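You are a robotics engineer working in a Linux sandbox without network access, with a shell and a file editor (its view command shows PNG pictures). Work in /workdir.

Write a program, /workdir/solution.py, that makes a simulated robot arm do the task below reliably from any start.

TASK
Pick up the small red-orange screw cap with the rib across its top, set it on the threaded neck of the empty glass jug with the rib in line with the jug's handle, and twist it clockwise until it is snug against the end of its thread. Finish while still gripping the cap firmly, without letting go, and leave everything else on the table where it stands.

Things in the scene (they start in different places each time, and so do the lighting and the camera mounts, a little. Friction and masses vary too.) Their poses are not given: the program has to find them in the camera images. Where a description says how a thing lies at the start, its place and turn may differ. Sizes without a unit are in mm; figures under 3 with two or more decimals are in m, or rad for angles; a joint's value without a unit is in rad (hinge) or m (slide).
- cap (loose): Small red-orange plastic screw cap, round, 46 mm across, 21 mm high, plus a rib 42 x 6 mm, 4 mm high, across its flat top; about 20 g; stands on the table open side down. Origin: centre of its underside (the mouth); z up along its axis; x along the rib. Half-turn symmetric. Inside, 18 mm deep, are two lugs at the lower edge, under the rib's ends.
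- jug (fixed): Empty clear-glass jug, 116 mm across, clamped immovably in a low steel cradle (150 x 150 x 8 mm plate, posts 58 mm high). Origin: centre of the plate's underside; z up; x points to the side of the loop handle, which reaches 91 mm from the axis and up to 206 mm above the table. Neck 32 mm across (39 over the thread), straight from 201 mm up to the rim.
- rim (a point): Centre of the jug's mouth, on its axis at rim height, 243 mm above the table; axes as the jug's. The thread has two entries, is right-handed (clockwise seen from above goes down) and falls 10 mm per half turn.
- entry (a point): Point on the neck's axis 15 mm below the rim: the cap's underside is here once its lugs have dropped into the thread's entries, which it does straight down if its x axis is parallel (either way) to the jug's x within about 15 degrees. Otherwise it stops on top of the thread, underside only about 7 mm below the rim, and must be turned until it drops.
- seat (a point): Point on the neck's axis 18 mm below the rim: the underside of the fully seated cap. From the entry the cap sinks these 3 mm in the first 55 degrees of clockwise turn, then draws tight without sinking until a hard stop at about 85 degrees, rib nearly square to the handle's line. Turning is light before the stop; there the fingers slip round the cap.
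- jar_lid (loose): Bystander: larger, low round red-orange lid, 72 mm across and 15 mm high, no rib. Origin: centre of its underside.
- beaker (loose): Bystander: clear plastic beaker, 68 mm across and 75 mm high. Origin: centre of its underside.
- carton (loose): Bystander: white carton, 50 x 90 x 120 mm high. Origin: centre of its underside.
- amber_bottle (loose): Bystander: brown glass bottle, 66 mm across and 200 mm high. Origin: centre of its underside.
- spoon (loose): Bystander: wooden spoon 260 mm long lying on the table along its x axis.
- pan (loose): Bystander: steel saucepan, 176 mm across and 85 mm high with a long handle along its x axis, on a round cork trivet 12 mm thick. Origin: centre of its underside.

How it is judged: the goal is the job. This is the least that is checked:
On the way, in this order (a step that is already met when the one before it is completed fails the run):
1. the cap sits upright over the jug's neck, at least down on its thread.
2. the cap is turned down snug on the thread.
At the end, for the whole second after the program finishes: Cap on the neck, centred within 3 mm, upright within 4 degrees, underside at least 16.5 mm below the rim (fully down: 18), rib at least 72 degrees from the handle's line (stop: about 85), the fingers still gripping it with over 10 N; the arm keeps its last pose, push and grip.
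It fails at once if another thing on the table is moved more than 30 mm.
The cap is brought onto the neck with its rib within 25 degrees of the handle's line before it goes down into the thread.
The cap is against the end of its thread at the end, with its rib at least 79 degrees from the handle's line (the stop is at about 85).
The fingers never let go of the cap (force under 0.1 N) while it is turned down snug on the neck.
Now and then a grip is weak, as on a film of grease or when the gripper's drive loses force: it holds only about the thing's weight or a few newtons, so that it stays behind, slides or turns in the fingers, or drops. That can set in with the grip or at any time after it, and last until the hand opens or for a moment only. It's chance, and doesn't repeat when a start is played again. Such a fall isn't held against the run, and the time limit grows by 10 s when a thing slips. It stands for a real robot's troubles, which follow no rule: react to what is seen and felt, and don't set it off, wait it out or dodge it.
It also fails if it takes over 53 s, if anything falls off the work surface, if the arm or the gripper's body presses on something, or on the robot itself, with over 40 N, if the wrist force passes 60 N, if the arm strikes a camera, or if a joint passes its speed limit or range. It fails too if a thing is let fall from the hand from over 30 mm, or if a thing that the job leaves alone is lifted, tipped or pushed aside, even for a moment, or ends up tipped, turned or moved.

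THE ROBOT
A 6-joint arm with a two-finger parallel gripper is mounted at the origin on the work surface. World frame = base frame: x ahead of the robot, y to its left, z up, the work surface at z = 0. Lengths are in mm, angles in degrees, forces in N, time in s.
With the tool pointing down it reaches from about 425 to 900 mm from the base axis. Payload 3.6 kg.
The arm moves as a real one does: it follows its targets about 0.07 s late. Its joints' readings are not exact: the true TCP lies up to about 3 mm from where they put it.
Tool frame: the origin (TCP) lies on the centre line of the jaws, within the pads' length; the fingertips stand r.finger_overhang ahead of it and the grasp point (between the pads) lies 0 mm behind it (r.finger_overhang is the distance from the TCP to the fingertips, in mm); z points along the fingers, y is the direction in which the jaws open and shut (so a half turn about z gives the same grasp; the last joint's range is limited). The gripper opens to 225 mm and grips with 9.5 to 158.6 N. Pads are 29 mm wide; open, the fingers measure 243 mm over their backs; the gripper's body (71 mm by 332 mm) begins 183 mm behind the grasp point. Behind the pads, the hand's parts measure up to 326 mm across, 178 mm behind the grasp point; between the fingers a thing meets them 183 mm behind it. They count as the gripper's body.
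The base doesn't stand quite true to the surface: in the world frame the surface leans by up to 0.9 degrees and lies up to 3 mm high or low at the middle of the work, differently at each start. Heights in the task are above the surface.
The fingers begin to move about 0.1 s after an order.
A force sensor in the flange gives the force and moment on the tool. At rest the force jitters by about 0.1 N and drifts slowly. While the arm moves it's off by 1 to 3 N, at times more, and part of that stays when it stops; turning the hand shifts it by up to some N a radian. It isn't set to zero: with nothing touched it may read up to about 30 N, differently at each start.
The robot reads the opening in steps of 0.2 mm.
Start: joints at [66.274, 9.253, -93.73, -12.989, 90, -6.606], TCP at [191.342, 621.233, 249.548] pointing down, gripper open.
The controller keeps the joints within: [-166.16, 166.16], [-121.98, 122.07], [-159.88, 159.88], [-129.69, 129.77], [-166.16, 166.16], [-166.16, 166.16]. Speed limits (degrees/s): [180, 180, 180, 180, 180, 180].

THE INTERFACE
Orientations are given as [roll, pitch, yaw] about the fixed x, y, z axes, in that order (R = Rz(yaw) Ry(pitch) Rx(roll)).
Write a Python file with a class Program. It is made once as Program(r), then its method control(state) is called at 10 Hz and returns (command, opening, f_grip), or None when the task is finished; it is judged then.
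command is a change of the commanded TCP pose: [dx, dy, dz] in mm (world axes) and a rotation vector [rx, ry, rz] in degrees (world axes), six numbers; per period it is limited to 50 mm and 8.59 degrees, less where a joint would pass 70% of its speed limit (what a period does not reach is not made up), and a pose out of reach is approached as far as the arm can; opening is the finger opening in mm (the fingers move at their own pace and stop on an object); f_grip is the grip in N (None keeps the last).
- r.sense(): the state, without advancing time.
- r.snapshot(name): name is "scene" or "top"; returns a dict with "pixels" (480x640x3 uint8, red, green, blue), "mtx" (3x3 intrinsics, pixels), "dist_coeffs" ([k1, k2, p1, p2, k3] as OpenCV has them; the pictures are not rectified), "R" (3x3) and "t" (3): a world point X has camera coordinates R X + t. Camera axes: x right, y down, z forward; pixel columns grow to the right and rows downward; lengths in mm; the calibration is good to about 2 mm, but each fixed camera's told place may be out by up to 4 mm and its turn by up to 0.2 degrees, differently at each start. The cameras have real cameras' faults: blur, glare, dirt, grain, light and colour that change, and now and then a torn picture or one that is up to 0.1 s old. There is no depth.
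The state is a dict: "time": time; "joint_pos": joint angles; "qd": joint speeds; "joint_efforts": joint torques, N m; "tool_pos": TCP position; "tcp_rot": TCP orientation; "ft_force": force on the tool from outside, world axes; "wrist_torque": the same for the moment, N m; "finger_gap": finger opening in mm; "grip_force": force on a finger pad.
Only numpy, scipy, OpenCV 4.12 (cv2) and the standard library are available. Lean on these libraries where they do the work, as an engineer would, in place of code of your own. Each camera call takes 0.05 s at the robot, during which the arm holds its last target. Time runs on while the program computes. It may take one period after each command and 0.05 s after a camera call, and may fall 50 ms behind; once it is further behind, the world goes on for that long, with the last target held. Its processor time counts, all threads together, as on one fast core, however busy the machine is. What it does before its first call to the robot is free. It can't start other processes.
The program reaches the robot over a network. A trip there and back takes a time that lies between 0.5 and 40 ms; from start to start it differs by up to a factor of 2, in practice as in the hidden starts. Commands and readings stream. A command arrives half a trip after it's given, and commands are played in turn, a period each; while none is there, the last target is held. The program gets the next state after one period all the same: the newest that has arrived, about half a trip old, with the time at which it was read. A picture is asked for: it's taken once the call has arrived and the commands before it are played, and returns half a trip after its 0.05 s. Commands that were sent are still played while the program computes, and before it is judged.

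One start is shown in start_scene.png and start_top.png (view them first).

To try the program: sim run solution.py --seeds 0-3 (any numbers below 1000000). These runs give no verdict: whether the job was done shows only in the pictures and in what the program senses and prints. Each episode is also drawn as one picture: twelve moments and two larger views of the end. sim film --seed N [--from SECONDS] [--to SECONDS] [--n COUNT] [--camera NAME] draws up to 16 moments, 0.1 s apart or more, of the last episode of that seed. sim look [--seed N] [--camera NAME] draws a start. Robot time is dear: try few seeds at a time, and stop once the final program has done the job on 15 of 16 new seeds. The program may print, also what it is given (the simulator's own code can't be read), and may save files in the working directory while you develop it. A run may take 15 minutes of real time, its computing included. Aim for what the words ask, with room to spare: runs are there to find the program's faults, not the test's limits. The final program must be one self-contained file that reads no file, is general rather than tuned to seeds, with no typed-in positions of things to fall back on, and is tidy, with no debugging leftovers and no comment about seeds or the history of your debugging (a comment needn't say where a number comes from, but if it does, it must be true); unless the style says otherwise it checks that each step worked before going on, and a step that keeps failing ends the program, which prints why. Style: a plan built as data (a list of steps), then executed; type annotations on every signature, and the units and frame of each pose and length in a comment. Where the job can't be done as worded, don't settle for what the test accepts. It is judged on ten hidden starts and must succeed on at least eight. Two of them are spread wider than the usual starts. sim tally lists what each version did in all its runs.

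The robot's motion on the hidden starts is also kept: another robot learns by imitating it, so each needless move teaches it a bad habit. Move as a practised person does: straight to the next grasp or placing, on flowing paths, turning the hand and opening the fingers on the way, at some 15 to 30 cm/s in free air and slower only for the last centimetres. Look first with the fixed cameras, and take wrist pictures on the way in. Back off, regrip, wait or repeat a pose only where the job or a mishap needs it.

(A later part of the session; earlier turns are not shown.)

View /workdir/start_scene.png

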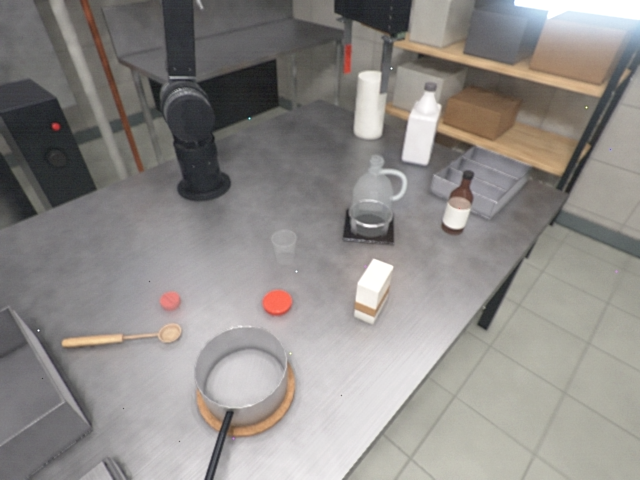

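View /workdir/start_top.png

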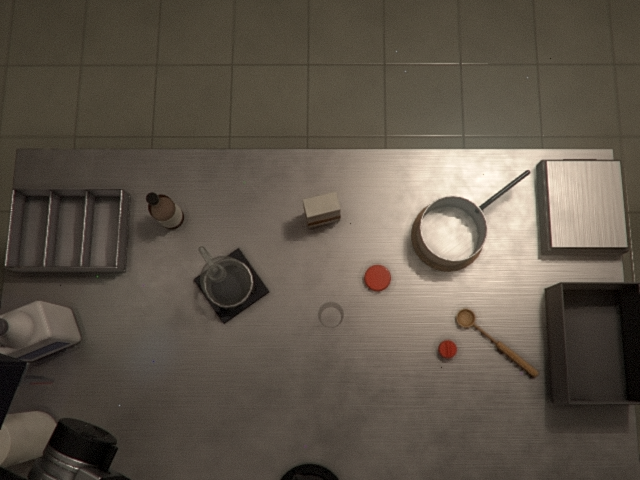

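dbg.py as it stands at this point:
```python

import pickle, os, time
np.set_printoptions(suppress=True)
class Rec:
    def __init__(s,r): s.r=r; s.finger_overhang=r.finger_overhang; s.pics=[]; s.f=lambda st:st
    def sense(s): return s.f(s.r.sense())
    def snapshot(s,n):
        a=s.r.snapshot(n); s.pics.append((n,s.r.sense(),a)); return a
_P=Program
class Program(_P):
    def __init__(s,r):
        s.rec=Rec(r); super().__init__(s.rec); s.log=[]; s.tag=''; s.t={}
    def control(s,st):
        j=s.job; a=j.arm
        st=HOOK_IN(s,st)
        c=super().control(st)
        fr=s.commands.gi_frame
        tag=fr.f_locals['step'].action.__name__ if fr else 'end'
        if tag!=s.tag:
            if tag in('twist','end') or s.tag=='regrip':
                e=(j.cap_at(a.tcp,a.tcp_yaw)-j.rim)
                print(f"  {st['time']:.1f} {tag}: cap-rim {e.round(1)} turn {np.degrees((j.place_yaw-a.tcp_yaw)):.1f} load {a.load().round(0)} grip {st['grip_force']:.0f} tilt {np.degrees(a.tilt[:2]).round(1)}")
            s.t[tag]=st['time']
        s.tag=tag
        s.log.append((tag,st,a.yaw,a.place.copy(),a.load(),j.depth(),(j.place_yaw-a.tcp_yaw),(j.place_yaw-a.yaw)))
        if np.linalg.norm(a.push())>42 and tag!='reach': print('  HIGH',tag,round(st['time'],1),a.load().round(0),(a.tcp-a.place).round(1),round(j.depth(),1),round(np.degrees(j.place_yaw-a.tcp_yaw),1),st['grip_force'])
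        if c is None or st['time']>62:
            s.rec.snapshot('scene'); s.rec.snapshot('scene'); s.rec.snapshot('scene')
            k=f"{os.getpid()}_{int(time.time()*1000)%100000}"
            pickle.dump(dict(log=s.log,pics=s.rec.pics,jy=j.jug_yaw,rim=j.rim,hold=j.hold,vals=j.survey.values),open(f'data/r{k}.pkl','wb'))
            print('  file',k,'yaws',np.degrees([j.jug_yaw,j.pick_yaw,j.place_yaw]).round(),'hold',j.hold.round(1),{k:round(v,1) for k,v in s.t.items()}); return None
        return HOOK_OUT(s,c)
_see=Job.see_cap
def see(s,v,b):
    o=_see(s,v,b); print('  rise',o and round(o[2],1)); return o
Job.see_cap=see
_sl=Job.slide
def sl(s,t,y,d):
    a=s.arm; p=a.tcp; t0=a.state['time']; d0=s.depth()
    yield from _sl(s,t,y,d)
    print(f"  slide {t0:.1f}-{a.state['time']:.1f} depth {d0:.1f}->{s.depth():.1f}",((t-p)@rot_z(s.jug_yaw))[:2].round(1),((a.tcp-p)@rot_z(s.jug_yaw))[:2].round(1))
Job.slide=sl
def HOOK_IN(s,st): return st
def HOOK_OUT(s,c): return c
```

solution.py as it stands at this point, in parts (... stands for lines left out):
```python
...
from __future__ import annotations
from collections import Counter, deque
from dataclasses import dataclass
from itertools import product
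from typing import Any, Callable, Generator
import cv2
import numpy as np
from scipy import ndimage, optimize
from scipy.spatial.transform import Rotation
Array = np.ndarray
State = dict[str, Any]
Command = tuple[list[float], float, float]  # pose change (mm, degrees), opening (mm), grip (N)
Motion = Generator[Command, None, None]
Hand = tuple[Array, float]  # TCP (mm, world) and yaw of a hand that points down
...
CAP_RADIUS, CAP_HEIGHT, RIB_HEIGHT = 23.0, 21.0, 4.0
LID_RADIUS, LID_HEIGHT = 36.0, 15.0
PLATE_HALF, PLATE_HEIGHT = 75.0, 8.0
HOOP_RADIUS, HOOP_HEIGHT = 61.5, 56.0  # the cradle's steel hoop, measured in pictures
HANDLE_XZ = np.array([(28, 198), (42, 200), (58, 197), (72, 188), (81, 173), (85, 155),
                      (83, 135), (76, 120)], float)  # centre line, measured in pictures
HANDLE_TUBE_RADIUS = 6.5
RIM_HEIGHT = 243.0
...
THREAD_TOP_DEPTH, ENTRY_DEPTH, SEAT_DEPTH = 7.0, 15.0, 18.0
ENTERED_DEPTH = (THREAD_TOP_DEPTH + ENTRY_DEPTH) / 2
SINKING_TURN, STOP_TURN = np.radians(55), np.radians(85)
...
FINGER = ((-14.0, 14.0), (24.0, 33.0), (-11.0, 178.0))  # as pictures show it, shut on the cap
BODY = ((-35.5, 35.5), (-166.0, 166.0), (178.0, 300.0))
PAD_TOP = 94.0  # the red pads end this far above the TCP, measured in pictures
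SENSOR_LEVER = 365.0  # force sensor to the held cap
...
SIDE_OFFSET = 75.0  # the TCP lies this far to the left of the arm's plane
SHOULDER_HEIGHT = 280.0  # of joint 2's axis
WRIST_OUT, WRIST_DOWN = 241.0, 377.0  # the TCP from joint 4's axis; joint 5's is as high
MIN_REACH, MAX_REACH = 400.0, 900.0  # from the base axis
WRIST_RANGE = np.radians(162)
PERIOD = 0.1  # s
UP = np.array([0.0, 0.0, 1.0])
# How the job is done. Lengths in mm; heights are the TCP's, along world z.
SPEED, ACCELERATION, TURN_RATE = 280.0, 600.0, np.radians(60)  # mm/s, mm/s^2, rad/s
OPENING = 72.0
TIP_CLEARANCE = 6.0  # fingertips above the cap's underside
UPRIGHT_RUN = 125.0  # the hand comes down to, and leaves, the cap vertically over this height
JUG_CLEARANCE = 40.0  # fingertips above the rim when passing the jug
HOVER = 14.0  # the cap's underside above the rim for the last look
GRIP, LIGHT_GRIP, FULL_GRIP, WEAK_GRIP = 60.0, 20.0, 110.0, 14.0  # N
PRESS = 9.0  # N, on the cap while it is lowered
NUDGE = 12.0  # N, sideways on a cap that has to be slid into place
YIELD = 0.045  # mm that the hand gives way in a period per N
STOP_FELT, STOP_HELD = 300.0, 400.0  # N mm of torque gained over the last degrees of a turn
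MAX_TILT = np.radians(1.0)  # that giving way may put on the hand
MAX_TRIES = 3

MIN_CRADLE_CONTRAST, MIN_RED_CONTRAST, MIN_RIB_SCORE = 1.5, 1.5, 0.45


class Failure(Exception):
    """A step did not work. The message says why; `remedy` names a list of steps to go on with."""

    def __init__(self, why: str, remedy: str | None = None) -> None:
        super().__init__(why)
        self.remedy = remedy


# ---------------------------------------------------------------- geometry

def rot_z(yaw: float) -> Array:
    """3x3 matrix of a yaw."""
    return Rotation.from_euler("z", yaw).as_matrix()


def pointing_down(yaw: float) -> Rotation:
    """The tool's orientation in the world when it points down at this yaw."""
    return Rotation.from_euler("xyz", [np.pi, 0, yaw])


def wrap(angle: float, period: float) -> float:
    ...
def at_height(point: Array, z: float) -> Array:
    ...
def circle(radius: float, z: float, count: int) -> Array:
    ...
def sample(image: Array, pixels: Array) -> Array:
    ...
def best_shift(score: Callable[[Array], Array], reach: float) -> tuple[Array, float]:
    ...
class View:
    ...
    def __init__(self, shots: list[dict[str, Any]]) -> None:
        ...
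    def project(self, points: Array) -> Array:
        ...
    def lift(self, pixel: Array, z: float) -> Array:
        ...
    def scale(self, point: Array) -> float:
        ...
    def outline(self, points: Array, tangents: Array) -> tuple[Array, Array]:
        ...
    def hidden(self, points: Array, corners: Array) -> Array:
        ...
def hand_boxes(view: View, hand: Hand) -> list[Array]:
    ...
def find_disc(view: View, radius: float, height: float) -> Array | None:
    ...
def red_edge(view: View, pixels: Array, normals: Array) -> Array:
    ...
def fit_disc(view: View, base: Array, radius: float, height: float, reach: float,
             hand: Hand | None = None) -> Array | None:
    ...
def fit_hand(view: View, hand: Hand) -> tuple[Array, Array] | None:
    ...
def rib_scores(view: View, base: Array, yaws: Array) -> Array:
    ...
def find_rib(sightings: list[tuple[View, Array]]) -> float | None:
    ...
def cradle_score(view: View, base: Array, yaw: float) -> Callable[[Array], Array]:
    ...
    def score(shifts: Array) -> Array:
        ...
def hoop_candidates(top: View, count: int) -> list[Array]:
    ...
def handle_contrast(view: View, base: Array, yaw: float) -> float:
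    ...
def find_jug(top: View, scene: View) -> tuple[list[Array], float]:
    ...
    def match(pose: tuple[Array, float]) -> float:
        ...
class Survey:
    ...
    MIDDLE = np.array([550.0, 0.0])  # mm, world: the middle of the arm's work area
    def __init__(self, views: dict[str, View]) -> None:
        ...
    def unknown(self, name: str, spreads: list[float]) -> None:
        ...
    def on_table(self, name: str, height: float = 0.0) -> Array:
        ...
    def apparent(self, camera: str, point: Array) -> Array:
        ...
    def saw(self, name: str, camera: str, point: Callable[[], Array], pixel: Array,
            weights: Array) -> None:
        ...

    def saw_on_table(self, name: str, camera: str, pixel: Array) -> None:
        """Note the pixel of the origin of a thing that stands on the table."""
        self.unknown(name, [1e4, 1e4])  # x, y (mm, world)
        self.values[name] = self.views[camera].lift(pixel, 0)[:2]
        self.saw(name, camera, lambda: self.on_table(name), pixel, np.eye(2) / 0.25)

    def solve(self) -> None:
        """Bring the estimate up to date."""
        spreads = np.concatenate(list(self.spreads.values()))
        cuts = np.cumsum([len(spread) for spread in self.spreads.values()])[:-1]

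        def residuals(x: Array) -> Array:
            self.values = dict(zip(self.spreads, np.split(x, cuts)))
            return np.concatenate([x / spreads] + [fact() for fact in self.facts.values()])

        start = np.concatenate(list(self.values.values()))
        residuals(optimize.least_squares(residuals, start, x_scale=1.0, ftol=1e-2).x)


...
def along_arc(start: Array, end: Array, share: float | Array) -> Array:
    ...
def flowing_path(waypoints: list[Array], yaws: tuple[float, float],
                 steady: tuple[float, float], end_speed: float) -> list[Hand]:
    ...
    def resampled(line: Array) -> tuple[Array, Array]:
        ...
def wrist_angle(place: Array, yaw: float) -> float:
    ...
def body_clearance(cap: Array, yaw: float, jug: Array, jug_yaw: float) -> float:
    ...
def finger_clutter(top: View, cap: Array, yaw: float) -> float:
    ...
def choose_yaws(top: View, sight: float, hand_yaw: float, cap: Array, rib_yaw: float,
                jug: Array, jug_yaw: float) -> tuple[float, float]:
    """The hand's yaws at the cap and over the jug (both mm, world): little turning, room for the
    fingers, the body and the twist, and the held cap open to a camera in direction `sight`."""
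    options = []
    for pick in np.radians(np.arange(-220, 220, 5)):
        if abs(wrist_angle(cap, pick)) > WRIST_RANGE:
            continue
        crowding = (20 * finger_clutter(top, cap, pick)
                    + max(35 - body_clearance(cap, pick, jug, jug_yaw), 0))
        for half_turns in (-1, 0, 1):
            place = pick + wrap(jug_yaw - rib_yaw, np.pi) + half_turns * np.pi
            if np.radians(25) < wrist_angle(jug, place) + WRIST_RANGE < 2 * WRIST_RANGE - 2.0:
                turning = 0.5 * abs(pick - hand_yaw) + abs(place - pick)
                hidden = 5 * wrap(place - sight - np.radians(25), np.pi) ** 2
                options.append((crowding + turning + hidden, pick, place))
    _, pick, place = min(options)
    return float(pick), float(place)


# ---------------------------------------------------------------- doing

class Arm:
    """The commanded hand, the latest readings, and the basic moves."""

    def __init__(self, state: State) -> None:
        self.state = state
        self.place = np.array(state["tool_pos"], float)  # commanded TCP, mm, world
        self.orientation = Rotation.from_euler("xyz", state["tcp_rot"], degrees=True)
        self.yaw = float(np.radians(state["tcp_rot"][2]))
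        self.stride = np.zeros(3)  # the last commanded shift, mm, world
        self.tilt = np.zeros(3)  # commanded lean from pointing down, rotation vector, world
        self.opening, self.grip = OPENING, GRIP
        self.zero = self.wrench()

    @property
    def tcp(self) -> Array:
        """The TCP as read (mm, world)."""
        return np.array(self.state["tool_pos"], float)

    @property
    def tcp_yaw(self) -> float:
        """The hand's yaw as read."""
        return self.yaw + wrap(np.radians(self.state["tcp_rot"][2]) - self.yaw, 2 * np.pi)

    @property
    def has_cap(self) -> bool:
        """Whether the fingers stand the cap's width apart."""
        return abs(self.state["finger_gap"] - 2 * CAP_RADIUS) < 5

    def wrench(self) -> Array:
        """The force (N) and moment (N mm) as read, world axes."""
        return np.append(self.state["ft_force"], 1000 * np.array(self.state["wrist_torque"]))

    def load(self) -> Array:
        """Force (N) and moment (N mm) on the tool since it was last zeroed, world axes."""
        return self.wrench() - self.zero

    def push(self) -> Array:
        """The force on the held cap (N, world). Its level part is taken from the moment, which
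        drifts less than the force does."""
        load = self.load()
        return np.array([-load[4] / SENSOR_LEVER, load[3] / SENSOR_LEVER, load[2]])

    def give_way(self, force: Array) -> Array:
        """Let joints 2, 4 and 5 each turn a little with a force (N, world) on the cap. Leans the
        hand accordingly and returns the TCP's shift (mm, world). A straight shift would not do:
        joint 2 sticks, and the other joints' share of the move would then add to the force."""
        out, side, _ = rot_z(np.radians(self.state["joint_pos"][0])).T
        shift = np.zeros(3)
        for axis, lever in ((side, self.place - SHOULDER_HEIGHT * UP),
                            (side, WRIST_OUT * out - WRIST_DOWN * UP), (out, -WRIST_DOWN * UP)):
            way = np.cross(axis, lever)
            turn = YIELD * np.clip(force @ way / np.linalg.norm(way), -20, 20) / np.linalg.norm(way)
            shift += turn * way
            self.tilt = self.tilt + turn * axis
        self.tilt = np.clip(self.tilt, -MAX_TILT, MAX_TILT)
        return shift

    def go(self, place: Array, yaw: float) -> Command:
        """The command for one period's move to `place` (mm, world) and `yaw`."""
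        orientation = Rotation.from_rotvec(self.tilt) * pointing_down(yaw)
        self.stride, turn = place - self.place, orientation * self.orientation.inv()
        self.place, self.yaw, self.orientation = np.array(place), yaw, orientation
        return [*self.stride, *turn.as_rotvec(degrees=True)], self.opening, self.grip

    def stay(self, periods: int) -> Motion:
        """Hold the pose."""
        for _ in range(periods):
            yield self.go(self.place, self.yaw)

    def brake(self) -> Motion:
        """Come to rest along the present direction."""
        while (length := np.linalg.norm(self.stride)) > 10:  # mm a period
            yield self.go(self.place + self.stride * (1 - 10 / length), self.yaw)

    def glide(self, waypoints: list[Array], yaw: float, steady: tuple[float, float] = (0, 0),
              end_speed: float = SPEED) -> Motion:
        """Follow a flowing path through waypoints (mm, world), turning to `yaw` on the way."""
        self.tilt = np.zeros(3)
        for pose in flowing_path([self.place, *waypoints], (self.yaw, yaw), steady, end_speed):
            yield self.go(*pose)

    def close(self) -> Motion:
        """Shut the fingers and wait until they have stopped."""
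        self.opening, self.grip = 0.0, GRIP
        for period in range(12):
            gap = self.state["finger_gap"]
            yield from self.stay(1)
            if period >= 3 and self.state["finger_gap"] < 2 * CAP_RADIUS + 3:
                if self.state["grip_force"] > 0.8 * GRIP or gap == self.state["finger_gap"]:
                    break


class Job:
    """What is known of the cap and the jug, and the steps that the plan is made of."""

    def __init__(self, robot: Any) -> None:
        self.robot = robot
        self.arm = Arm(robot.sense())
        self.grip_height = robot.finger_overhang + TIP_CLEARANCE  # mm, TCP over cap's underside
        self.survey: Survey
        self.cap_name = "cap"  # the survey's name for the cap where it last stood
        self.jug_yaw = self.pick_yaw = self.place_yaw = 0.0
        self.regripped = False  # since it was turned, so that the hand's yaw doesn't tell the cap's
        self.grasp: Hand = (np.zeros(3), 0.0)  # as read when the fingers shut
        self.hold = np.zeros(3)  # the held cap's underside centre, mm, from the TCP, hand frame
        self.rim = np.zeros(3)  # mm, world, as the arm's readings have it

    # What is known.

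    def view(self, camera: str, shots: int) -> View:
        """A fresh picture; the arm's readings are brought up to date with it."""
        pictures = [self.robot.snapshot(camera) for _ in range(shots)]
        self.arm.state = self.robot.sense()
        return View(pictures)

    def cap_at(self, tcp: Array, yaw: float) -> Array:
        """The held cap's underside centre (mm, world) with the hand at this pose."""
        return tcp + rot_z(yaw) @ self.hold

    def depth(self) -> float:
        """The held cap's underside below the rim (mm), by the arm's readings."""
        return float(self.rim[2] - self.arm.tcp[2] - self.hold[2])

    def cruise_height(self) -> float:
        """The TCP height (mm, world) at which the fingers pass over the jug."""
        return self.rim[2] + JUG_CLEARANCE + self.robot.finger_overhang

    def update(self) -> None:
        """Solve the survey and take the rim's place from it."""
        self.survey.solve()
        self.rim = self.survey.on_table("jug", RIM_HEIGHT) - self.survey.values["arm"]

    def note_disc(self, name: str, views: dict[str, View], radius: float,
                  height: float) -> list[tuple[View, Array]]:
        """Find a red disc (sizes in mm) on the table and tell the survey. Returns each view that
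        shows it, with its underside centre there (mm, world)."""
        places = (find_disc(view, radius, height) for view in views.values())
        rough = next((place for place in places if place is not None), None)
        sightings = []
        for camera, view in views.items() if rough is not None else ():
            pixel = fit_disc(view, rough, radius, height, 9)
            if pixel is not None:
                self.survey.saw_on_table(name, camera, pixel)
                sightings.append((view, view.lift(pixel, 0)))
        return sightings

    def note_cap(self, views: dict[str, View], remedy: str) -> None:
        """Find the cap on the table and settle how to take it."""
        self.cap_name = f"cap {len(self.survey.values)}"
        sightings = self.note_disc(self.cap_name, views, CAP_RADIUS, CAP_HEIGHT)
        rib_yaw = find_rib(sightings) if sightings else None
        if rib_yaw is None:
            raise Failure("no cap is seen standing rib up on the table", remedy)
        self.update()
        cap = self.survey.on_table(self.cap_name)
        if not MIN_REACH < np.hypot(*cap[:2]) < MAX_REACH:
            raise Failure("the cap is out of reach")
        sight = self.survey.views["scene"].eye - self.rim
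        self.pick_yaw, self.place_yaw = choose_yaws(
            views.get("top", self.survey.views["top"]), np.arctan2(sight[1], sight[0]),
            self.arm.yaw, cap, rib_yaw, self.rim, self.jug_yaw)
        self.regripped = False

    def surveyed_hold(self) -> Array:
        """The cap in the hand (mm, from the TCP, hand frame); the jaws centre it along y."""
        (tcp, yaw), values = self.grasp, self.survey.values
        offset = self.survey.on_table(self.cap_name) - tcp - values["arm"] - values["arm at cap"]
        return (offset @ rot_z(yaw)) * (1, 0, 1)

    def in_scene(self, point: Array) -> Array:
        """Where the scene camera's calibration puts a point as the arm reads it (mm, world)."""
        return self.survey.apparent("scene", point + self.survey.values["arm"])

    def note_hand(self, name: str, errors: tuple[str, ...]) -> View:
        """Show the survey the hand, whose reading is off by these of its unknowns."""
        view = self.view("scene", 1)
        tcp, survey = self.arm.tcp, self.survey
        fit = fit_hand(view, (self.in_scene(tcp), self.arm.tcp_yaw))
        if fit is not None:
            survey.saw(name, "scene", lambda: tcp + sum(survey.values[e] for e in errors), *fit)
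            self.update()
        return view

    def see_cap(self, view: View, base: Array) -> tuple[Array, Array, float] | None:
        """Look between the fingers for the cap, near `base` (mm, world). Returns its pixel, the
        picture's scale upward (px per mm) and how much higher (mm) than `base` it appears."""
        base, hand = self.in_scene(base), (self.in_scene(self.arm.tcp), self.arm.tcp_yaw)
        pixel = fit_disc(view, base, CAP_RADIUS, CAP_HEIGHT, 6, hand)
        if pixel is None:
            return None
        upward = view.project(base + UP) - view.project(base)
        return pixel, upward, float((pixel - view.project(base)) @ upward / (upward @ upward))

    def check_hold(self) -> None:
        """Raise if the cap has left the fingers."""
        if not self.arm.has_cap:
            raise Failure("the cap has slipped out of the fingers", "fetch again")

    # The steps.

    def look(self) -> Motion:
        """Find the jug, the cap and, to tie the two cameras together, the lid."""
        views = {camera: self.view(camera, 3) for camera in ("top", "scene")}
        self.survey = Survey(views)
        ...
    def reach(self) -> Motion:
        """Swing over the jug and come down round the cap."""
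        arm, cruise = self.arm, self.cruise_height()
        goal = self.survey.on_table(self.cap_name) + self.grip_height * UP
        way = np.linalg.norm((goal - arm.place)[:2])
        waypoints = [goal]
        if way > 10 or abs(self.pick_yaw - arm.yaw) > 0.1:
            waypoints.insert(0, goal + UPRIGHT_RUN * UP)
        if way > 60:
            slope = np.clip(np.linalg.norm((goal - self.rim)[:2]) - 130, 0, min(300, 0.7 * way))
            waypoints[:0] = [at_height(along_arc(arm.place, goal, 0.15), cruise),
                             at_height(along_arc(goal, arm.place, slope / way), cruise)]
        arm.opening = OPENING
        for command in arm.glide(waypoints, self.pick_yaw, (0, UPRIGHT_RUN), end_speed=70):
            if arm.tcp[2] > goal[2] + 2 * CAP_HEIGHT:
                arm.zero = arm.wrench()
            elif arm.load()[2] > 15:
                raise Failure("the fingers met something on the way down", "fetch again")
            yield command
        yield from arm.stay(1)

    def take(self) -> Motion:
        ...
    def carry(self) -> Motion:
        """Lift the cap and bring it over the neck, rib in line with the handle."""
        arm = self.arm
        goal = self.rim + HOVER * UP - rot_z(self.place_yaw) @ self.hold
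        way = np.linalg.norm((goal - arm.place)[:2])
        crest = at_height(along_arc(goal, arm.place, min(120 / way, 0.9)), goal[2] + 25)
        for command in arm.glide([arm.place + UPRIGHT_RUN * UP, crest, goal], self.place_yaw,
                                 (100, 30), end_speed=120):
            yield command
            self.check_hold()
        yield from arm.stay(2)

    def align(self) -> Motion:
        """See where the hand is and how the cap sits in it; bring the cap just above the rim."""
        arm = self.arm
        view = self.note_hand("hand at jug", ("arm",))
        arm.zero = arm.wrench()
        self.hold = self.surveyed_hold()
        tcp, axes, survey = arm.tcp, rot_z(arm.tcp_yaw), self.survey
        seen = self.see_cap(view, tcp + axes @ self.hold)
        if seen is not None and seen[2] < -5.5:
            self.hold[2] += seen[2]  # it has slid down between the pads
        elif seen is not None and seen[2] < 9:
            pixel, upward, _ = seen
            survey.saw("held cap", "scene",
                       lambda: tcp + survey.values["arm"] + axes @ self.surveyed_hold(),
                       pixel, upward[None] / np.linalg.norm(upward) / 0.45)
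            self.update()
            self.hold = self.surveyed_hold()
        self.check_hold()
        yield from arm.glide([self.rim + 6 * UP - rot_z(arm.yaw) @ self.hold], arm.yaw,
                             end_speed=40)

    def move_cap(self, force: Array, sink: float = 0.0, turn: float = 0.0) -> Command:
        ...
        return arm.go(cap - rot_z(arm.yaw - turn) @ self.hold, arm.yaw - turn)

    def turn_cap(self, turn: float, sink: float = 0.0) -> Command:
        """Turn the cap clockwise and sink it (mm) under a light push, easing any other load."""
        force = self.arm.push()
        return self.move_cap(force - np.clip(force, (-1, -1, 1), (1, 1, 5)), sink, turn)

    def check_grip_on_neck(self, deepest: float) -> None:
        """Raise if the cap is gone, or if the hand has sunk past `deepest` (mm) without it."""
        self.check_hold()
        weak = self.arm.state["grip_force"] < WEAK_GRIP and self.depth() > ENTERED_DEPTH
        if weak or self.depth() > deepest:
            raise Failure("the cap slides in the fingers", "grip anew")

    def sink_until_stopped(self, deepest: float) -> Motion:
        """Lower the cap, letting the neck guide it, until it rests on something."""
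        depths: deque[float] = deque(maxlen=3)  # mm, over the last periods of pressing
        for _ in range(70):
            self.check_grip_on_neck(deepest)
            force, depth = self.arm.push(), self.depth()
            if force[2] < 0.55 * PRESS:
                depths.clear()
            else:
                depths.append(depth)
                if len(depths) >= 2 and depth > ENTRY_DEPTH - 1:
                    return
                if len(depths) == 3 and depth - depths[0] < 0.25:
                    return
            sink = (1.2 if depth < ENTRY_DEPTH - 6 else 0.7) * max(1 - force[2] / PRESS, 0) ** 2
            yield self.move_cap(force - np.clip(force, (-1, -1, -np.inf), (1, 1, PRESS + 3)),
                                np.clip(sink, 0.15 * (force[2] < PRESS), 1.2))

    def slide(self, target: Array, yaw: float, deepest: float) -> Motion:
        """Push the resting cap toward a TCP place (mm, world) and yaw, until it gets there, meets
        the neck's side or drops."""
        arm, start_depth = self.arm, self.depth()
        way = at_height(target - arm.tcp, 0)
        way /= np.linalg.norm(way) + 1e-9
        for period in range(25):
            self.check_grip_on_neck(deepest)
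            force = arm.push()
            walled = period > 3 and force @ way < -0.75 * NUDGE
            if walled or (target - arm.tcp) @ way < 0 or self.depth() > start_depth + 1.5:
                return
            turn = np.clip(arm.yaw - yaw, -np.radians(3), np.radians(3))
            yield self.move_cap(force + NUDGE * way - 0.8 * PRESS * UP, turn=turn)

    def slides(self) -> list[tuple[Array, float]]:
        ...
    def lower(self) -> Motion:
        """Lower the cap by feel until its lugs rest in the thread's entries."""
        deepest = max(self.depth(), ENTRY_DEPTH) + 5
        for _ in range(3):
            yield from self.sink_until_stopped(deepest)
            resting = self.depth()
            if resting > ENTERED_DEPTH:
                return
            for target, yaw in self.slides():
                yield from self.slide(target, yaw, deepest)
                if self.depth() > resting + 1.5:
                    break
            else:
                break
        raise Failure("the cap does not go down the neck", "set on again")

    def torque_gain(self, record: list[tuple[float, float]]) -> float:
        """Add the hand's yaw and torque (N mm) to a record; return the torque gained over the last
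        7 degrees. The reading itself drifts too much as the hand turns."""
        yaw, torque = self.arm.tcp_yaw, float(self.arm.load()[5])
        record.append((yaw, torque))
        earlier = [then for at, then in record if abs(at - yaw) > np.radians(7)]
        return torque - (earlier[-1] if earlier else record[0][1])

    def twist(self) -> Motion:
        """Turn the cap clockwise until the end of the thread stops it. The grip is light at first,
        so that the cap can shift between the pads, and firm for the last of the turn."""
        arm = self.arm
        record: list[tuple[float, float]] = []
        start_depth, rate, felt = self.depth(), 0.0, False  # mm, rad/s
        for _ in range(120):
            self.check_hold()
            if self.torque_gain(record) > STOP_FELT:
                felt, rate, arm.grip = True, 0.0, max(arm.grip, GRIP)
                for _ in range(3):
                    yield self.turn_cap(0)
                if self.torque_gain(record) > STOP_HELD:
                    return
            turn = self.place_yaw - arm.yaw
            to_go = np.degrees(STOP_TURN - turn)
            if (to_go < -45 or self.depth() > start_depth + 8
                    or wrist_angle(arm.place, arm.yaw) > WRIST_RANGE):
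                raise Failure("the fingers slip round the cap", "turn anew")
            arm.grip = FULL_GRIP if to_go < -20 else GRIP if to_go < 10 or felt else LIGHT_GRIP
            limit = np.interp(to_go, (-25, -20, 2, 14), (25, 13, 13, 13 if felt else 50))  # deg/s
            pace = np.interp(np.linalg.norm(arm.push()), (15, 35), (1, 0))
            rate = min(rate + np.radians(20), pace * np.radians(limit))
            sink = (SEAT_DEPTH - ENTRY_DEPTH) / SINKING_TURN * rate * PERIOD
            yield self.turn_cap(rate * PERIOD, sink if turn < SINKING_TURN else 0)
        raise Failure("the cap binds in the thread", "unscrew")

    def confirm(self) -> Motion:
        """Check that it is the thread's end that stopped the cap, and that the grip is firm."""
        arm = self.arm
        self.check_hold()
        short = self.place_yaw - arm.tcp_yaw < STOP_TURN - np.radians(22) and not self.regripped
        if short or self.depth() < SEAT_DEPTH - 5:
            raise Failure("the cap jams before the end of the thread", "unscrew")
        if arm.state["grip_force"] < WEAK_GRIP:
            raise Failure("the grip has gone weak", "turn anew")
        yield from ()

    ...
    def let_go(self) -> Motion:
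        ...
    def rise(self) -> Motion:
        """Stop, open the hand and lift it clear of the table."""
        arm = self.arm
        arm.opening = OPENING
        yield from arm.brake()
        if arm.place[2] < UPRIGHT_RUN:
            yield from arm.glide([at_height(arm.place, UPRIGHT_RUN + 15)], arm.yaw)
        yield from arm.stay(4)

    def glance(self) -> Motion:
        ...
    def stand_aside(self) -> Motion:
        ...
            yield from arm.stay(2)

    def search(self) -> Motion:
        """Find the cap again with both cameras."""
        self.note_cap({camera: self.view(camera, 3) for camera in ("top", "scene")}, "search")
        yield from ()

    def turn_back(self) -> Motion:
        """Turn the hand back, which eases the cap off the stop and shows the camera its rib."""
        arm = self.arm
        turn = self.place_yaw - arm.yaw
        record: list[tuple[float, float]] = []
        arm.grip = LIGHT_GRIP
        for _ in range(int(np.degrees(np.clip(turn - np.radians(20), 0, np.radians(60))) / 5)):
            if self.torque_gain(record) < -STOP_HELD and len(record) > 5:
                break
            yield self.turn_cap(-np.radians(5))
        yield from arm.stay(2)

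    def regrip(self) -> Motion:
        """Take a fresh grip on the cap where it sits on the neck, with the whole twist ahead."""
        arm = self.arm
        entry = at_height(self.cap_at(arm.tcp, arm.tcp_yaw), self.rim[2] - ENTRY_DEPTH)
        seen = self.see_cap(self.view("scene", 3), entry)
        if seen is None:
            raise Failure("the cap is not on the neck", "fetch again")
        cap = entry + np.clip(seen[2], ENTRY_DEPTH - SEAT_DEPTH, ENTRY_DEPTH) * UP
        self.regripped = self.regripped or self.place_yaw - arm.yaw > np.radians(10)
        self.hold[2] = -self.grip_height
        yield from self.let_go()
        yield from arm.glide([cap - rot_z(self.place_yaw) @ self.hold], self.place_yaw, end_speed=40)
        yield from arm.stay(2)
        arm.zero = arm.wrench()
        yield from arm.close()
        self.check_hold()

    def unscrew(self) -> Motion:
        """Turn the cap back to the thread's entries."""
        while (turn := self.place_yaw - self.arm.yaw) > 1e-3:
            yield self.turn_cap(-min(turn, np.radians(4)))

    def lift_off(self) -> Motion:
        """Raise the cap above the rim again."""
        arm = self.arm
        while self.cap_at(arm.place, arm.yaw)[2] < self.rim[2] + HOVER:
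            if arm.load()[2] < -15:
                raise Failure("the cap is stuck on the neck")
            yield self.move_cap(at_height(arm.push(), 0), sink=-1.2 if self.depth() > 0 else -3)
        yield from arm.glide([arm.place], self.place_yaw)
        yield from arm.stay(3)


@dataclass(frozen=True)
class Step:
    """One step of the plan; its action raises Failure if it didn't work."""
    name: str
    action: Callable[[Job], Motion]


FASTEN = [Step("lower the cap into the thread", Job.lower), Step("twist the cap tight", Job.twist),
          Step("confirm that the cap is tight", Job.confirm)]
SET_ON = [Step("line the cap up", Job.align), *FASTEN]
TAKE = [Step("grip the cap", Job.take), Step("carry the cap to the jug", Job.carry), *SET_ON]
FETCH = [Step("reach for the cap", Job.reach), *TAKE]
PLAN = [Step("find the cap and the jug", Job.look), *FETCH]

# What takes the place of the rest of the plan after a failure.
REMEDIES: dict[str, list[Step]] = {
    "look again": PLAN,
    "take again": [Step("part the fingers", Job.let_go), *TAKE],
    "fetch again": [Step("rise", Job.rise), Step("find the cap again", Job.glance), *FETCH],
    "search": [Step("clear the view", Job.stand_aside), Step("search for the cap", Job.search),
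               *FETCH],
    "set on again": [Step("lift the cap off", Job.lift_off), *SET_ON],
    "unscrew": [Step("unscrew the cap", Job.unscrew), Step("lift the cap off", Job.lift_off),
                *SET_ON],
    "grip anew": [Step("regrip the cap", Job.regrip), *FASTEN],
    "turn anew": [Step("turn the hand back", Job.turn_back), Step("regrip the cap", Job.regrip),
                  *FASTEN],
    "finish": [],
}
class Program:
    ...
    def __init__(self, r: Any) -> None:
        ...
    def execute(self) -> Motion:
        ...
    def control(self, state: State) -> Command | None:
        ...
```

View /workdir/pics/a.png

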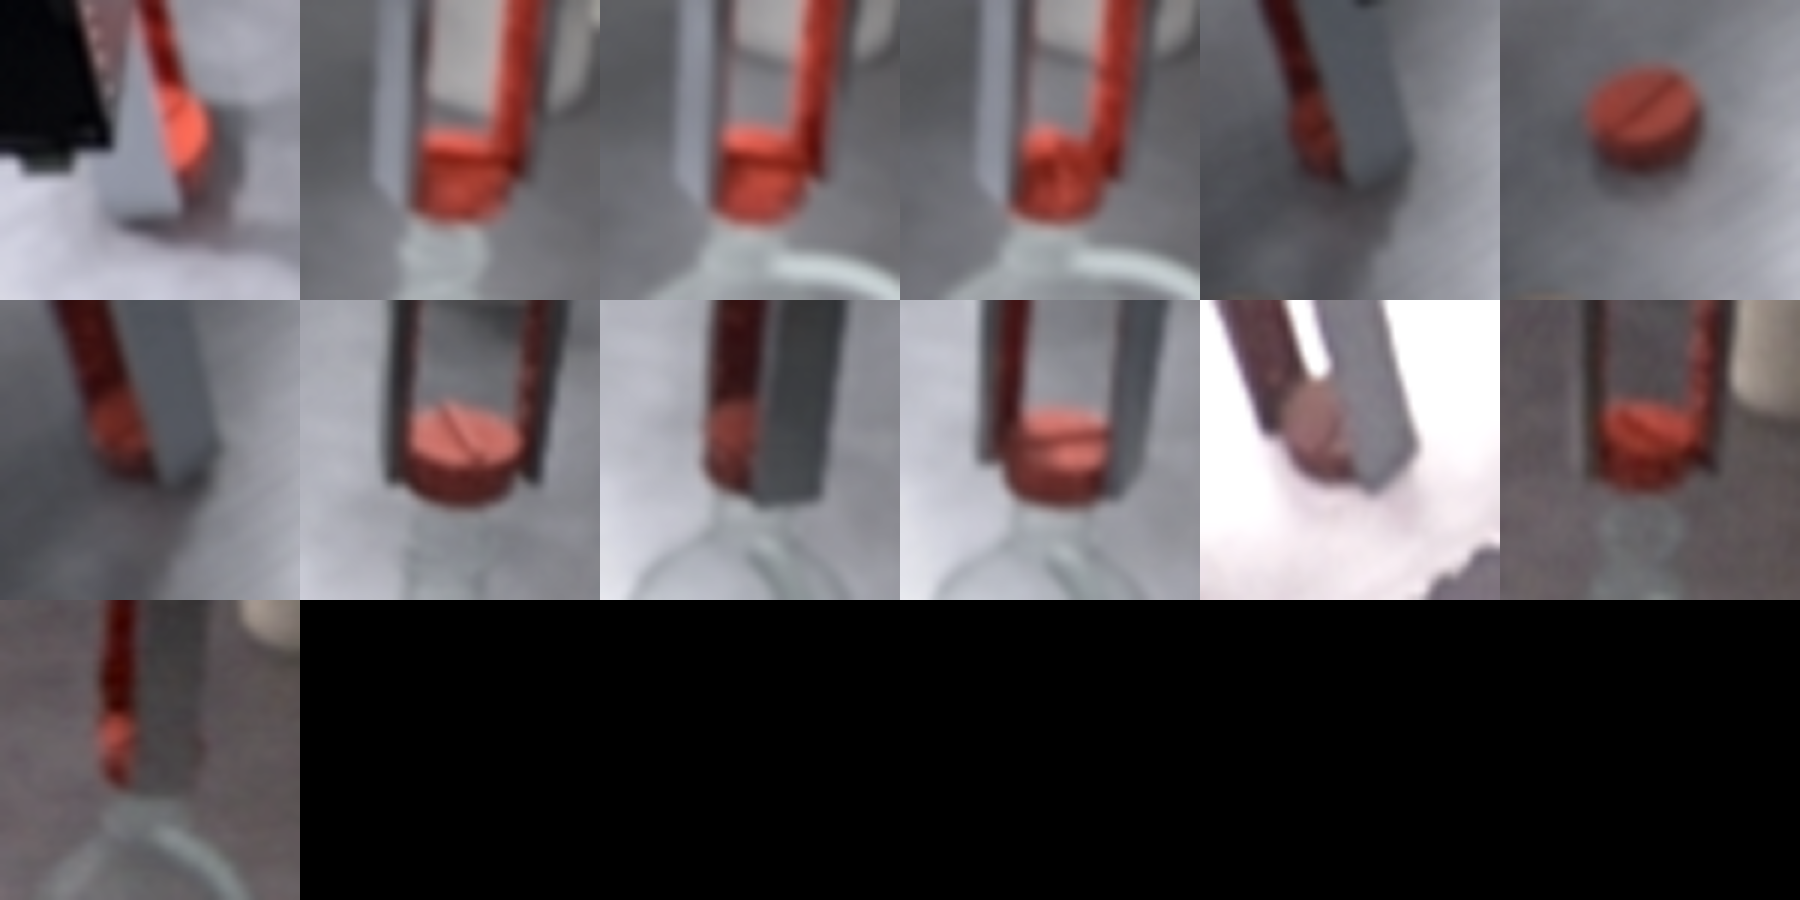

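```bash
cd /workdir; python3 - <<'E'
exec(open('ed.py').read())
rep("60.0, 20.0, 110.0, 14.0  # N","60.0, 16.0, 110.0, 11.0  # N\nCARRYING_GRIP = 2.5  # N, the least that still holds the cap's weight safely")
rep("        residuals(optimize.least_squares(residuals, start, x_scale=1.0, ftol=1e-2).x)\n","""        fit = optimize.least_squares(residuals, start, x_scale=1.0, ftol=1e-2)
        residuals(fit.x)
        return 2 * fit.cost

    def reconcile(self) -> None:
        \"\"\"Solve; if the sightings disagree, drop the scene camera's one that fits worst.\"\"\"
        if self.solve() > MAX_MISFIT:
            facts, misfits = self.facts, {}
            for suspect in (name for name in facts if name.endswith("in scene")):
                self.facts = {name: fact for name, fact in facts.items() if name != suspect}
                misfits[suspect] = self.solve()
            del facts[min(misfits, key=misfits.get)]
            self.facts = facts
            self.solve()
""")
rep('''    def solve(self) -> None:
        """Bring the estimate up to date."""''','''    def solve(self) -> float:
        """Bring the estimate up to date; returns the sum of its squared misfits, in spreads."""''')
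rep("        self.survey.solve()\n        self.rim","        self.survey.reconcile()\n        self.rim")
rep("MIN_RIB_SCORE = 1.5, 1.5, 0.45\n","MIN_RIB_SCORE = 1.5, 1.5, 0.45\nMAX_MISFIT = 40.0\n")
rep("/ np.linalg.norm(upward) / 0.45)","/ np.linalg.norm(upward) / 0.55)")
rep("    def check_hold(self)","    # The steps.",'''    def check_hold(self, remedy: str = "grip anew") -> None:
        """Raise if the cap has left the fingers."""
        if not self.arm.has_cap:
            raise Failure("the cap has slipped out of the fingers", remedy)

    def crest(self, over_jug: Array, at_table: Array) -> Array:
        """The top of the arch (mm, world) between a TCP place over the jug and one at the table."""
        way = np.linalg.norm((over_jug - at_table)[:2])
        return at_height(along_arc(over_jug, at_table, min(120 / way, 0.9)), over_jug[2] + 25)

''')
rep("        way = np.linalg.norm((goal - arm.place)[:2])\n        crest = ","    def align",'''        waypoints = [arm.place + UPRIGHT_RUN * UP, self.crest(goal, arm.place), goal]
        for command in arm.glide(waypoints, self.place_yaw, (100, 30), end_speed=120):
            yield command
            self.check_hold("fetch again")
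        yield from arm.stay(2)

''')
rep('''        self.check_hold()
        yield from arm.glide([self.rim + 6''','''        self.check_hold()
        if CARRYING_GRIP < arm.state["grip_force"] < WEAK_GRIP:
            raise Failure("the grip has gone weak", "put back")
        yield from arm.glide([self.rim + 6''')
rep('''        if way > 60:
''','''        passing = np.linalg.norm((along_arc(arm.place, goal, np.linspace(0, 1, 30)) - self.rim)[:, :2],
                                 axis=1).min()
        if way > 60 and (passing < 150 or way > 500):
''')
rep("force - np.clip(force, (-1, -1, 1), (1, 1, 5)), sink, turn)","force - np.clip(force, -1, (1, 1, 6)), sink, turn)")
rep('"""Turn the cap clockwise and sink it (mm) under a light push, easing any other load."""','"""Turn the cap clockwise and sink it (mm), easing any load but a light downward push."""')
rep("            sink = (SEAT_DEPTH - ENTRY_DEPTH) / SINKING_TURN * rate * PERIOD\n            yield self.turn_cap(rate * PERIOD, sink if turn < SINKING_TURN else 0)\n",
'''            # The hand sinks less than the thread does: it follows a pull better than a push.
            sinking = turn < SINKING_TURN and not self.regripped
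            pitch = 0.6 * (SEAT_DEPTH - ENTRY_DEPTH) / SINKING_TURN if sinking else 0  # mm/rad
            yield self.turn_cap(rate * PERIOD, pitch * rate * PERIOD)
''')
rep('''            if (to_go < -45 or self.depth()''','''            if arm.state["grip_force"] < WEAK_GRIP and turn > SINKING_TURN - np.radians(5):
                raise Failure("the grip has gone weak", "turn anew")
            if (to_go < -40 or self.depth()''')
rep("13 if felt else 50))  # deg/s","cruise))  # deg/s")
rep("            limit = np.interp","            cruise = 13 if felt else 30 if self.regripped else 50  # deg/s\n            limit = np.interp")
rep('''        raise Failure("the cap binds in the thread", "unscrew")''','''        raise Failure("the cap binds in the thread", "turn anew")''')
rep('''            raise Failure("the cap jams before the end of the thread", "unscrew")
        if arm.state["grip_force"] < WEAK_GRIP:''','''            raise Failure("the cap jams before the end of the thread",
                          None if self.regripped else "unscrew")
        if arm.state["grip_force"] < GRIP / 2:''')
rep('''        deepest = max(self.depth(), ENTRY_DEPTH) + 5
''','    def torque_gain','''        if self.depth() > ENTERED_DEPTH:
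            return  # it dropped in before it was gripped anew
        for _ in range(3):
            yield from self.sink_until_stopped()
            resting = self.depth()
            if resting > ENTERED_DEPTH:
                return
            for target, yaw in self.slides():
                yield from self.slide(target, yaw)
                if self.depth() > resting + 1.5:
                    break
            else:
                break
        if self.depth() < ENTERED_DEPTH - 1.5:
            raise Failure("the cap does not go down the neck", "lift off")

''')
rep("check_grip_on_neck(self, deepest: float)","check_grip_on_neck(self)")
rep("if the hand has sunk past `deepest` (mm) without it.","if the hand sinks on without it.")
rep("self.depth() > deepest:","self.depth() > ENTRY_DEPTH + 5:")
rep("sink_until_stopped(self, deepest: float)","sink_until_stopped(self)")
rep("yaw: float, deepest: float)","yaw: float)")
s=s.replace("self.check_grip_on_neck(deepest)","self.check_grip_on_neck()")
rep('''        if arm.place[2] < UPRIGHT_RUN:
            yield from arm.glide([at_height(arm.place, UPRIGHT_RUN + 15)], arm.yaw)
''','''        by_jug = np.linalg.norm((arm.place - self.rim)[:2]) < 80
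        clear = self.cruise_height() if by_jug else UPRIGHT_RUN + self.grip_height
        if arm.place[2] < clear - 5:
            yield from arm.glide([at_height(arm.place, clear)], arm.yaw)
''')
rep("lift it clear of the table.","lift it clear of the things round it.")
rep("    def turn_back(self)","@dataclass",'''    def turn_back(self) -> Motion:
        """Ease the cap back to where it is not yet snug, so that it may be let go."""
        arm = self.arm
        arm.grip = GRIP
        excess = np.degrees(self.place_yaw - arm.yaw - SINKING_TURN)
        for _ in range(int(np.clip(excess, 0, 40) / 5)):
            yield self.turn_cap(-np.radians(5))
        yield from arm.stay(2)

    def regrip(self) -> Motion:
        """Take a fresh grip on the cap where it has settled on the neck, with the whole twist
        ahead. A cap that is let go in the thread runs down it by itself."""
        arm = self.arm
        yield from self.let_go()
        entry = at_height(self.cap_at(arm.tcp, arm.tcp_yaw), self.rim[2] - ENTRY_DEPTH)
        seen = self.see_cap(self.view("scene", 3), entry)
        if seen is None:
            raise Failure("the cap is not on the neck", "fetch again")
        depth = min((0.0, THREAD_TOP_DEPTH, SEAT_DEPTH - 1),
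                    key=lambda rest: abs(ENTRY_DEPTH - seen[2] - rest))
        underside = self.rim[2] - depth
        height = underside + np.clip(arm.tcp[2] - underside, self.grip_height - 7, self.grip_height)
        goal = at_height(entry - rot_z(self.place_yaw) @ self.hold, height)
        yield from arm.glide([goal], self.place_yaw, end_speed=40)
        yield from arm.settle()
        arm.zero = arm.wrench()
        yield from arm.close()
        self.check_hold("fetch again")
        self.hold[2], self.regripped = underside - arm.tcp[2], True

    def unscrew(self) -> Motion:
        """Turn the cap back to the thread's entries."""
        while (turn := self.place_yaw - self.arm.yaw) > 1e-3:
            yield self.turn_cap(-min(turn, np.radians(4)))

    def lift_off(self) -> Motion:
        """Raise the cap above the rim again, with a grip that lets it go if it is caught."""
        arm = self.arm
        arm.grip = LIGHT_GRIP
        while self.cap_at(arm.place, arm.yaw)[2] < self.rim[2] + HOVER:
            yield self.move_cap(at_height(arm.push(), 0), sink=-1.5 if self.depth() > 0 else -3)
        arm.grip = GRIP
        yield from arm.settle()
        self.check_hold()

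    def put_back(self) -> Motion:
        """Stand the cap on the table again where it was picked up."""
        arm = self.arm
        goal = self.grasp[0] + (1 + self.surveyed_hold()[2] - self.hold[2]) * UP
        waypoints = [self.crest(arm.place, goal), goal + UPRIGHT_RUN * UP, goal]
        for command in arm.glide(waypoints, self.pick_yaw, (30, UPRIGHT_RUN), end_speed=40):
            if arm.place[2] < goal[2] + 10:
                arm.grip = LIGHT_GRIP
            yield command
            self.check_hold("fetch again")
        yield from arm.stay(2)
        yield from self.let_go()


''')
rep("    def brake(self)",'''    def settle(self) -> Motion:
        """Hold the pose until the arm has caught up with it."""
        for _ in range(15):
            yield from self.stay(1)
            if np.linalg.norm(self.tcp - self.place) < 1.5 and abs(self.tcp_yaw - self.yaw) < 0.02:
                break

    def brake(self)''')
rep("# What takes the place","class Program",'''FETCH_AGAIN = [Step("rise", Job.rise), Step("find the cap again", Job.glance), *FETCH]
PUT_BACK = [Step("put the cap back", Job.put_back), *FETCH_AGAIN]
LIFT_OFF = [Step("lift the cap off", Job.lift_off), *PUT_BACK]
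GRIP_ANEW = [Step("regrip the cap", Job.regrip), *FASTEN]

# What takes the place of the rest of the plan after a failure.
REMEDIES: dict[str, list[Step]] = {
    "look again": PLAN,
    "take again": [Step("part the fingers", Job.let_go), *TAKE],
    "fetch again": FETCH_AGAIN,
    "search": [Step("clear the view", Job.stand_aside), Step("search for the cap", Job.search),
               *FETCH],
    "put back": PUT_BACK,
    "lift off": LIFT_OFF,
    "unscrew": [Step("unscrew the cap", Job.unscrew), *LIFT_OFF],
    "grip anew": GRIP_ANEW,
    "turn anew": [Step("turn the cap back", Job.turn_back), *GRIP_ANEW],
}


''')
rep('''SET_ON = [Step("line the cap up", Job.align), *FASTEN]
TAKE = [Step("grip the cap", Job.take), Step("carry the cap to the jug", Job.carry), *SET_ON]''','''TAKE = [Step("grip the cap", Job.take), Step("carry the cap to the jug", Job.carry),
        Step("line the cap up", Job.align), *FASTEN]''')
d=open('dbg.py').read()
d=d.replace("def sl(s,t,y,d):","def sl(s,t,y):").replace("_sl(s,t,y,d)","_sl(s,t,y)")
open('dbg.py','w').write(d)
E
cat solution.py dbg.py > dev.py; sim run dev.py --seeds 12-19 | grep -v drawn
```

```text
seed 12: ran (15.57 s, 0.18 s of it while the program computed)
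  peaks (forces smoothed over 0.04 s; joint_speed as a share of its limit): {'wrist_N': 36.67, 'joint_speed': 0.34}
  printed:
      rise 0.5
      10.4 twist: cap-rim [ -0.2  -0.1 -14.6] turn -0.0 load [  -11.    -5.    14. -2050.  4182.   -44.] grip 60 tilt [-0.2  0.1]
    The cap is tight on the jug.
      14.0 end: cap-rim [ -3.3  -1.2 -18.3] turn 91.6 load [  -2.    7.    1. 1383.  405.  645.] grip 60 tilt [-0.1  0.5]
      file 1898_33409 yaws [-29. 130. 144.] hold [ -0.3   0.  -17.1] {'reach': 0.0, 'take': 4.7, 'carry': 5.1, 'align': 7.6, 'lower': 8.0, 'twist': 10.4, 'end': 14.0}
seed 13: ran (18.08 s, 0.19 s of it while the program computed)
  peaks (forces smoothed over 0.04 s; joint_speed as a share of its limit): {'wrist_N': 19.87, 'joint_speed': 0.35}
  printed:
      rise 1.2
      slide 10.3-11.3 depth 6.5->8.8 [-0.  -4.5] [ 0.5 -3.9]
      slide 11.7-12.8 depth 9.3->10.9 [0.  4.5] [0.2 1.5]
      13.7 twist: cap-rim [  2.5  -0.9 -14.1] turn 0.0 load [   -1.    -8.    11. -2995.   390.   -39.] grip 60 tilt [-0.1 -0.3]
    The cap is tight on the jug.
      16.5 end: cap-rim [  2.1  -1.3 -17.4] turn 90.2 load [  -5.    8.    6. 1519. 2326. -652.] grip 60 tilt [-0.2 -0.6]
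      file 1900_37347 yaws [-22. 145. 147.] hold [  1.2   0.  -17.3] {'reach': 0.0, 'take': 4.9, 'carry': 5.3, 'align': 7.8, 'lower': 8.3, 'twist': 13.7, 'end': 16.5}
seed 14: ran (18.99 s, 0.22 s of it while the program computed)
  peaks (forces smoothed over 0.04 s; joint_speed as a share of its limit): {'wrist_N': 17.78, 'joint_speed': 0.46}
  printed:
      rise -2.2
      slide 11.7-13.2 depth 7.7->9.2 [0.  4.5] [-0.5  2.7]
      14.9 twist: cap-rim [ -3.8   0.9 -14.8] turn 0.1 load [  -0.   -1.    8. -374.   82.  -17.] grip 60 tilt [-0.1  0.3]
    The cap is tight on the jug.
      17.4 end: cap-rim [ -2.2   0.9 -17.6] turn 87.0 load [    9.     5.    -7.  1530. -3233.  1103.] grip 60 tilt [-0.1 -0. ]
      file 1902_41537 yaws [ 34.  85. -24.] hold [ -2.5  -0.  -20.9] {'reach': 0.0, 'take': 5.6, 'carry': 6.0, 'align': 9.3, 'lower': 9.7, 'twist': 14.9, 'end': 17.4}
seed 15: ran (21.13 s, 0.15 s of it while the program computed)
  peaks (forces smoothed over 0.04 s; joint_speed as a share of its limit): {'wrist_N': 22.66, 'joint_speed': 0.28}
  printed:
      rise -3.3
      slide 12.2-13.4 depth 4.2->4.0 [0.  4.5] [0.1 2. ]
      slide 13.4-14.9 depth 4.0->6.3 [-0.1 -6.5] [ 0.7 -4.5]
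      16.1 twist: cap-rim [ -0.3  -2.2 -11.4] turn -0.0 load [  0.   0.  11.  99. -80. -33.] grip 60 tilt [-0.3 -0.1]
    The cap is tight on the jug.
      19.6 end: cap-rim [ -2.1  -1.  -15. ] turn 100.4 load [   -3.    -5.     3. -1194.  2169.   741.] grip 60 tilt [-0.1  0.3]
      file 1903_54863 yaws [-41. 105. 137.] hold [ -0.1   0.  -20. ] {'reach': 0.0, 'take': 6.4, 'carry': 6.8, 'align': 10.4, 'lower': 10.8, 'twist': 16.1, 'end': 19.6}
seed 16: ran (15.66 s, 0.21 s of it while the program computed)
  peaks (forces smoothed over 0.04 s; joint_speed as a share of its limit): {'wrist_N': 14.88, 'joint_speed': 0.34}
  printed:
      rise 2.1
      11.3 twist: cap-rim [  0.5  -0.5 -14.8] turn -0.0 load [   -8.    -4.    13. -1685.  2792.   -73.] grip 60 tilt [-0.2 -0. ]
    The cap is tight on the jug.
      14.1 end: cap-rim [ -0.1  -0.8 -18.6] turn 91.2 load [  1.   2.   7. 129. 243. 404.] grip 60 tilt [-0.3  0.2]
      file 3276_72264 yaws [-14.  -5. -23.] hold [ -1.    0.  -16.2] {'reach': 0.0, 'take': 4.9, 'carry': 5.3, 'align': 8.0, 'lower': 8.5, 'twist': 11.3, 'end': 14.1}
seed 17: ran (22.77 s, 0.2 s of it while the program computed)
  peaks (forces smoothed over 0.04 s; joint_speed as a share of its limit): {'wrist_N': 15.93, 'joint_speed': 0.33}
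  printed:
      rise 4.1
      slide 10.6-12.2 depth 6.6->6.1 [-0.   4.5] [0.3 2.6]
      slide 12.2-13.7 depth 6.1->7.8 [-0.3 -7.1] [ 0.4 -5.4]
      slide 13.7-14.0 depth 7.8->9.5 [-0.6  7.4] [-0.8 -0.3]
      15.8 twist: cap-rim [  1.3  -1.8 -14.5] turn 8.9 load [ -2.   0.  11. -63. 523.  76.] grip 60 tilt [-0.1 -0.3]
    twist the cap tight: the grip has gone weak; next: turn anew.
      rise -0.9
      19.8 twist: cap-rim [  1.8  -0.9 -17. ] turn 0.0 load [  -11.    -6.    10. -1998.  3905.   -23.] grip 60 tilt [-0.  0.]
    The cap is tight on the jug.
      21.2 end: cap-rim [  1.3  -2.1 -17.1] turn 31.7 load [   1.   -0.   -5.   33. -167. 1543.] grip 60 tilt [-0.4  0.3]
      file 3381_99977 yaws [-12. 105. 141.] hold [ -1.1  -0.  -15.9] {'reach': 0.0, 'take': 5.6, 'carry': 6.0, 'align': 8.5, 'lower': 9.0, 'twist': 19.8, 'turn_back': 16.8, 'regrip': 17.0, 'end': 21.2}
seed 18: ran (17.12 s, 0.12 s of it while the program computed)
  peaks (forces smoothed over 0.04 s; joint_speed as a share of its limit): {'wrist_N': 19.09, 'joint_speed': 0.28}
  printed:
      rise 3.0
      slide 10.2-11.5 depth 7.7->9.8 [-0.  -4.5] [-0.7 -3.3]
      12.8 twist: cap-rim [ -2.7  -1.7 -14.5] turn -0.0 load [ -2.  -0.  10.   4. 623. -49.] grip 60 tilt [-0.1  0. ]
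    The cap is tight on the jug.
      15.6 end: cap-rim [ -4.3  -0.8 -18. ] turn 91.2 load [  -7.    1.    9. -389. 2586. 1438.] grip 60 tilt [-0.1  0.3]
      file 3873_86904 yaws [-38. 100. 140.] hold [ -1.8   0.  -16.1] {'reach': 0.0, 'take': 5.3, 'carry': 5.7, 'align': 8.2, 'lower': 8.6, 'twist': 12.8, 'end': 15.6}
seed 19: ran (17.11 s, 0.2 s of it while the program computed)
  peaks (forces smoothed over 0.04 s; joint_speed as a share of its limit): {'wrist_N': 20.47, 'joint_speed': 0.49}
  printed:
      rise -2.4
      slide 10.0-11.4 depth 7.0->8.8 [-0.  -4.5] [-0.6 -3.3]
      13.0 twist: cap-rim [ -2.4  -1.  -13.9] turn -0.0 load [   -4.    -5.    12. -1910.  1487.   -57.] grip 60 tilt [ 0.1 -0.1]
    The cap is tight on the jug.
      15.5 end: cap-rim [ -1.9  -2.1 -17.7] turn 87.3 load [ -12.   -3.   -1. -845. 3230.  237.] grip 60 tilt [-0.5 -0. ]
      file 4843_97636 yaws [-40.  35. -24.] hold [ -2.    0.  -19.6] {'reach': 0.0, 'take': 5.0, 'carry': 5.4, 'align': 8.0, 'lower': 8.4, 'twist': 13.0, 'end': 15.5}
8 run
```

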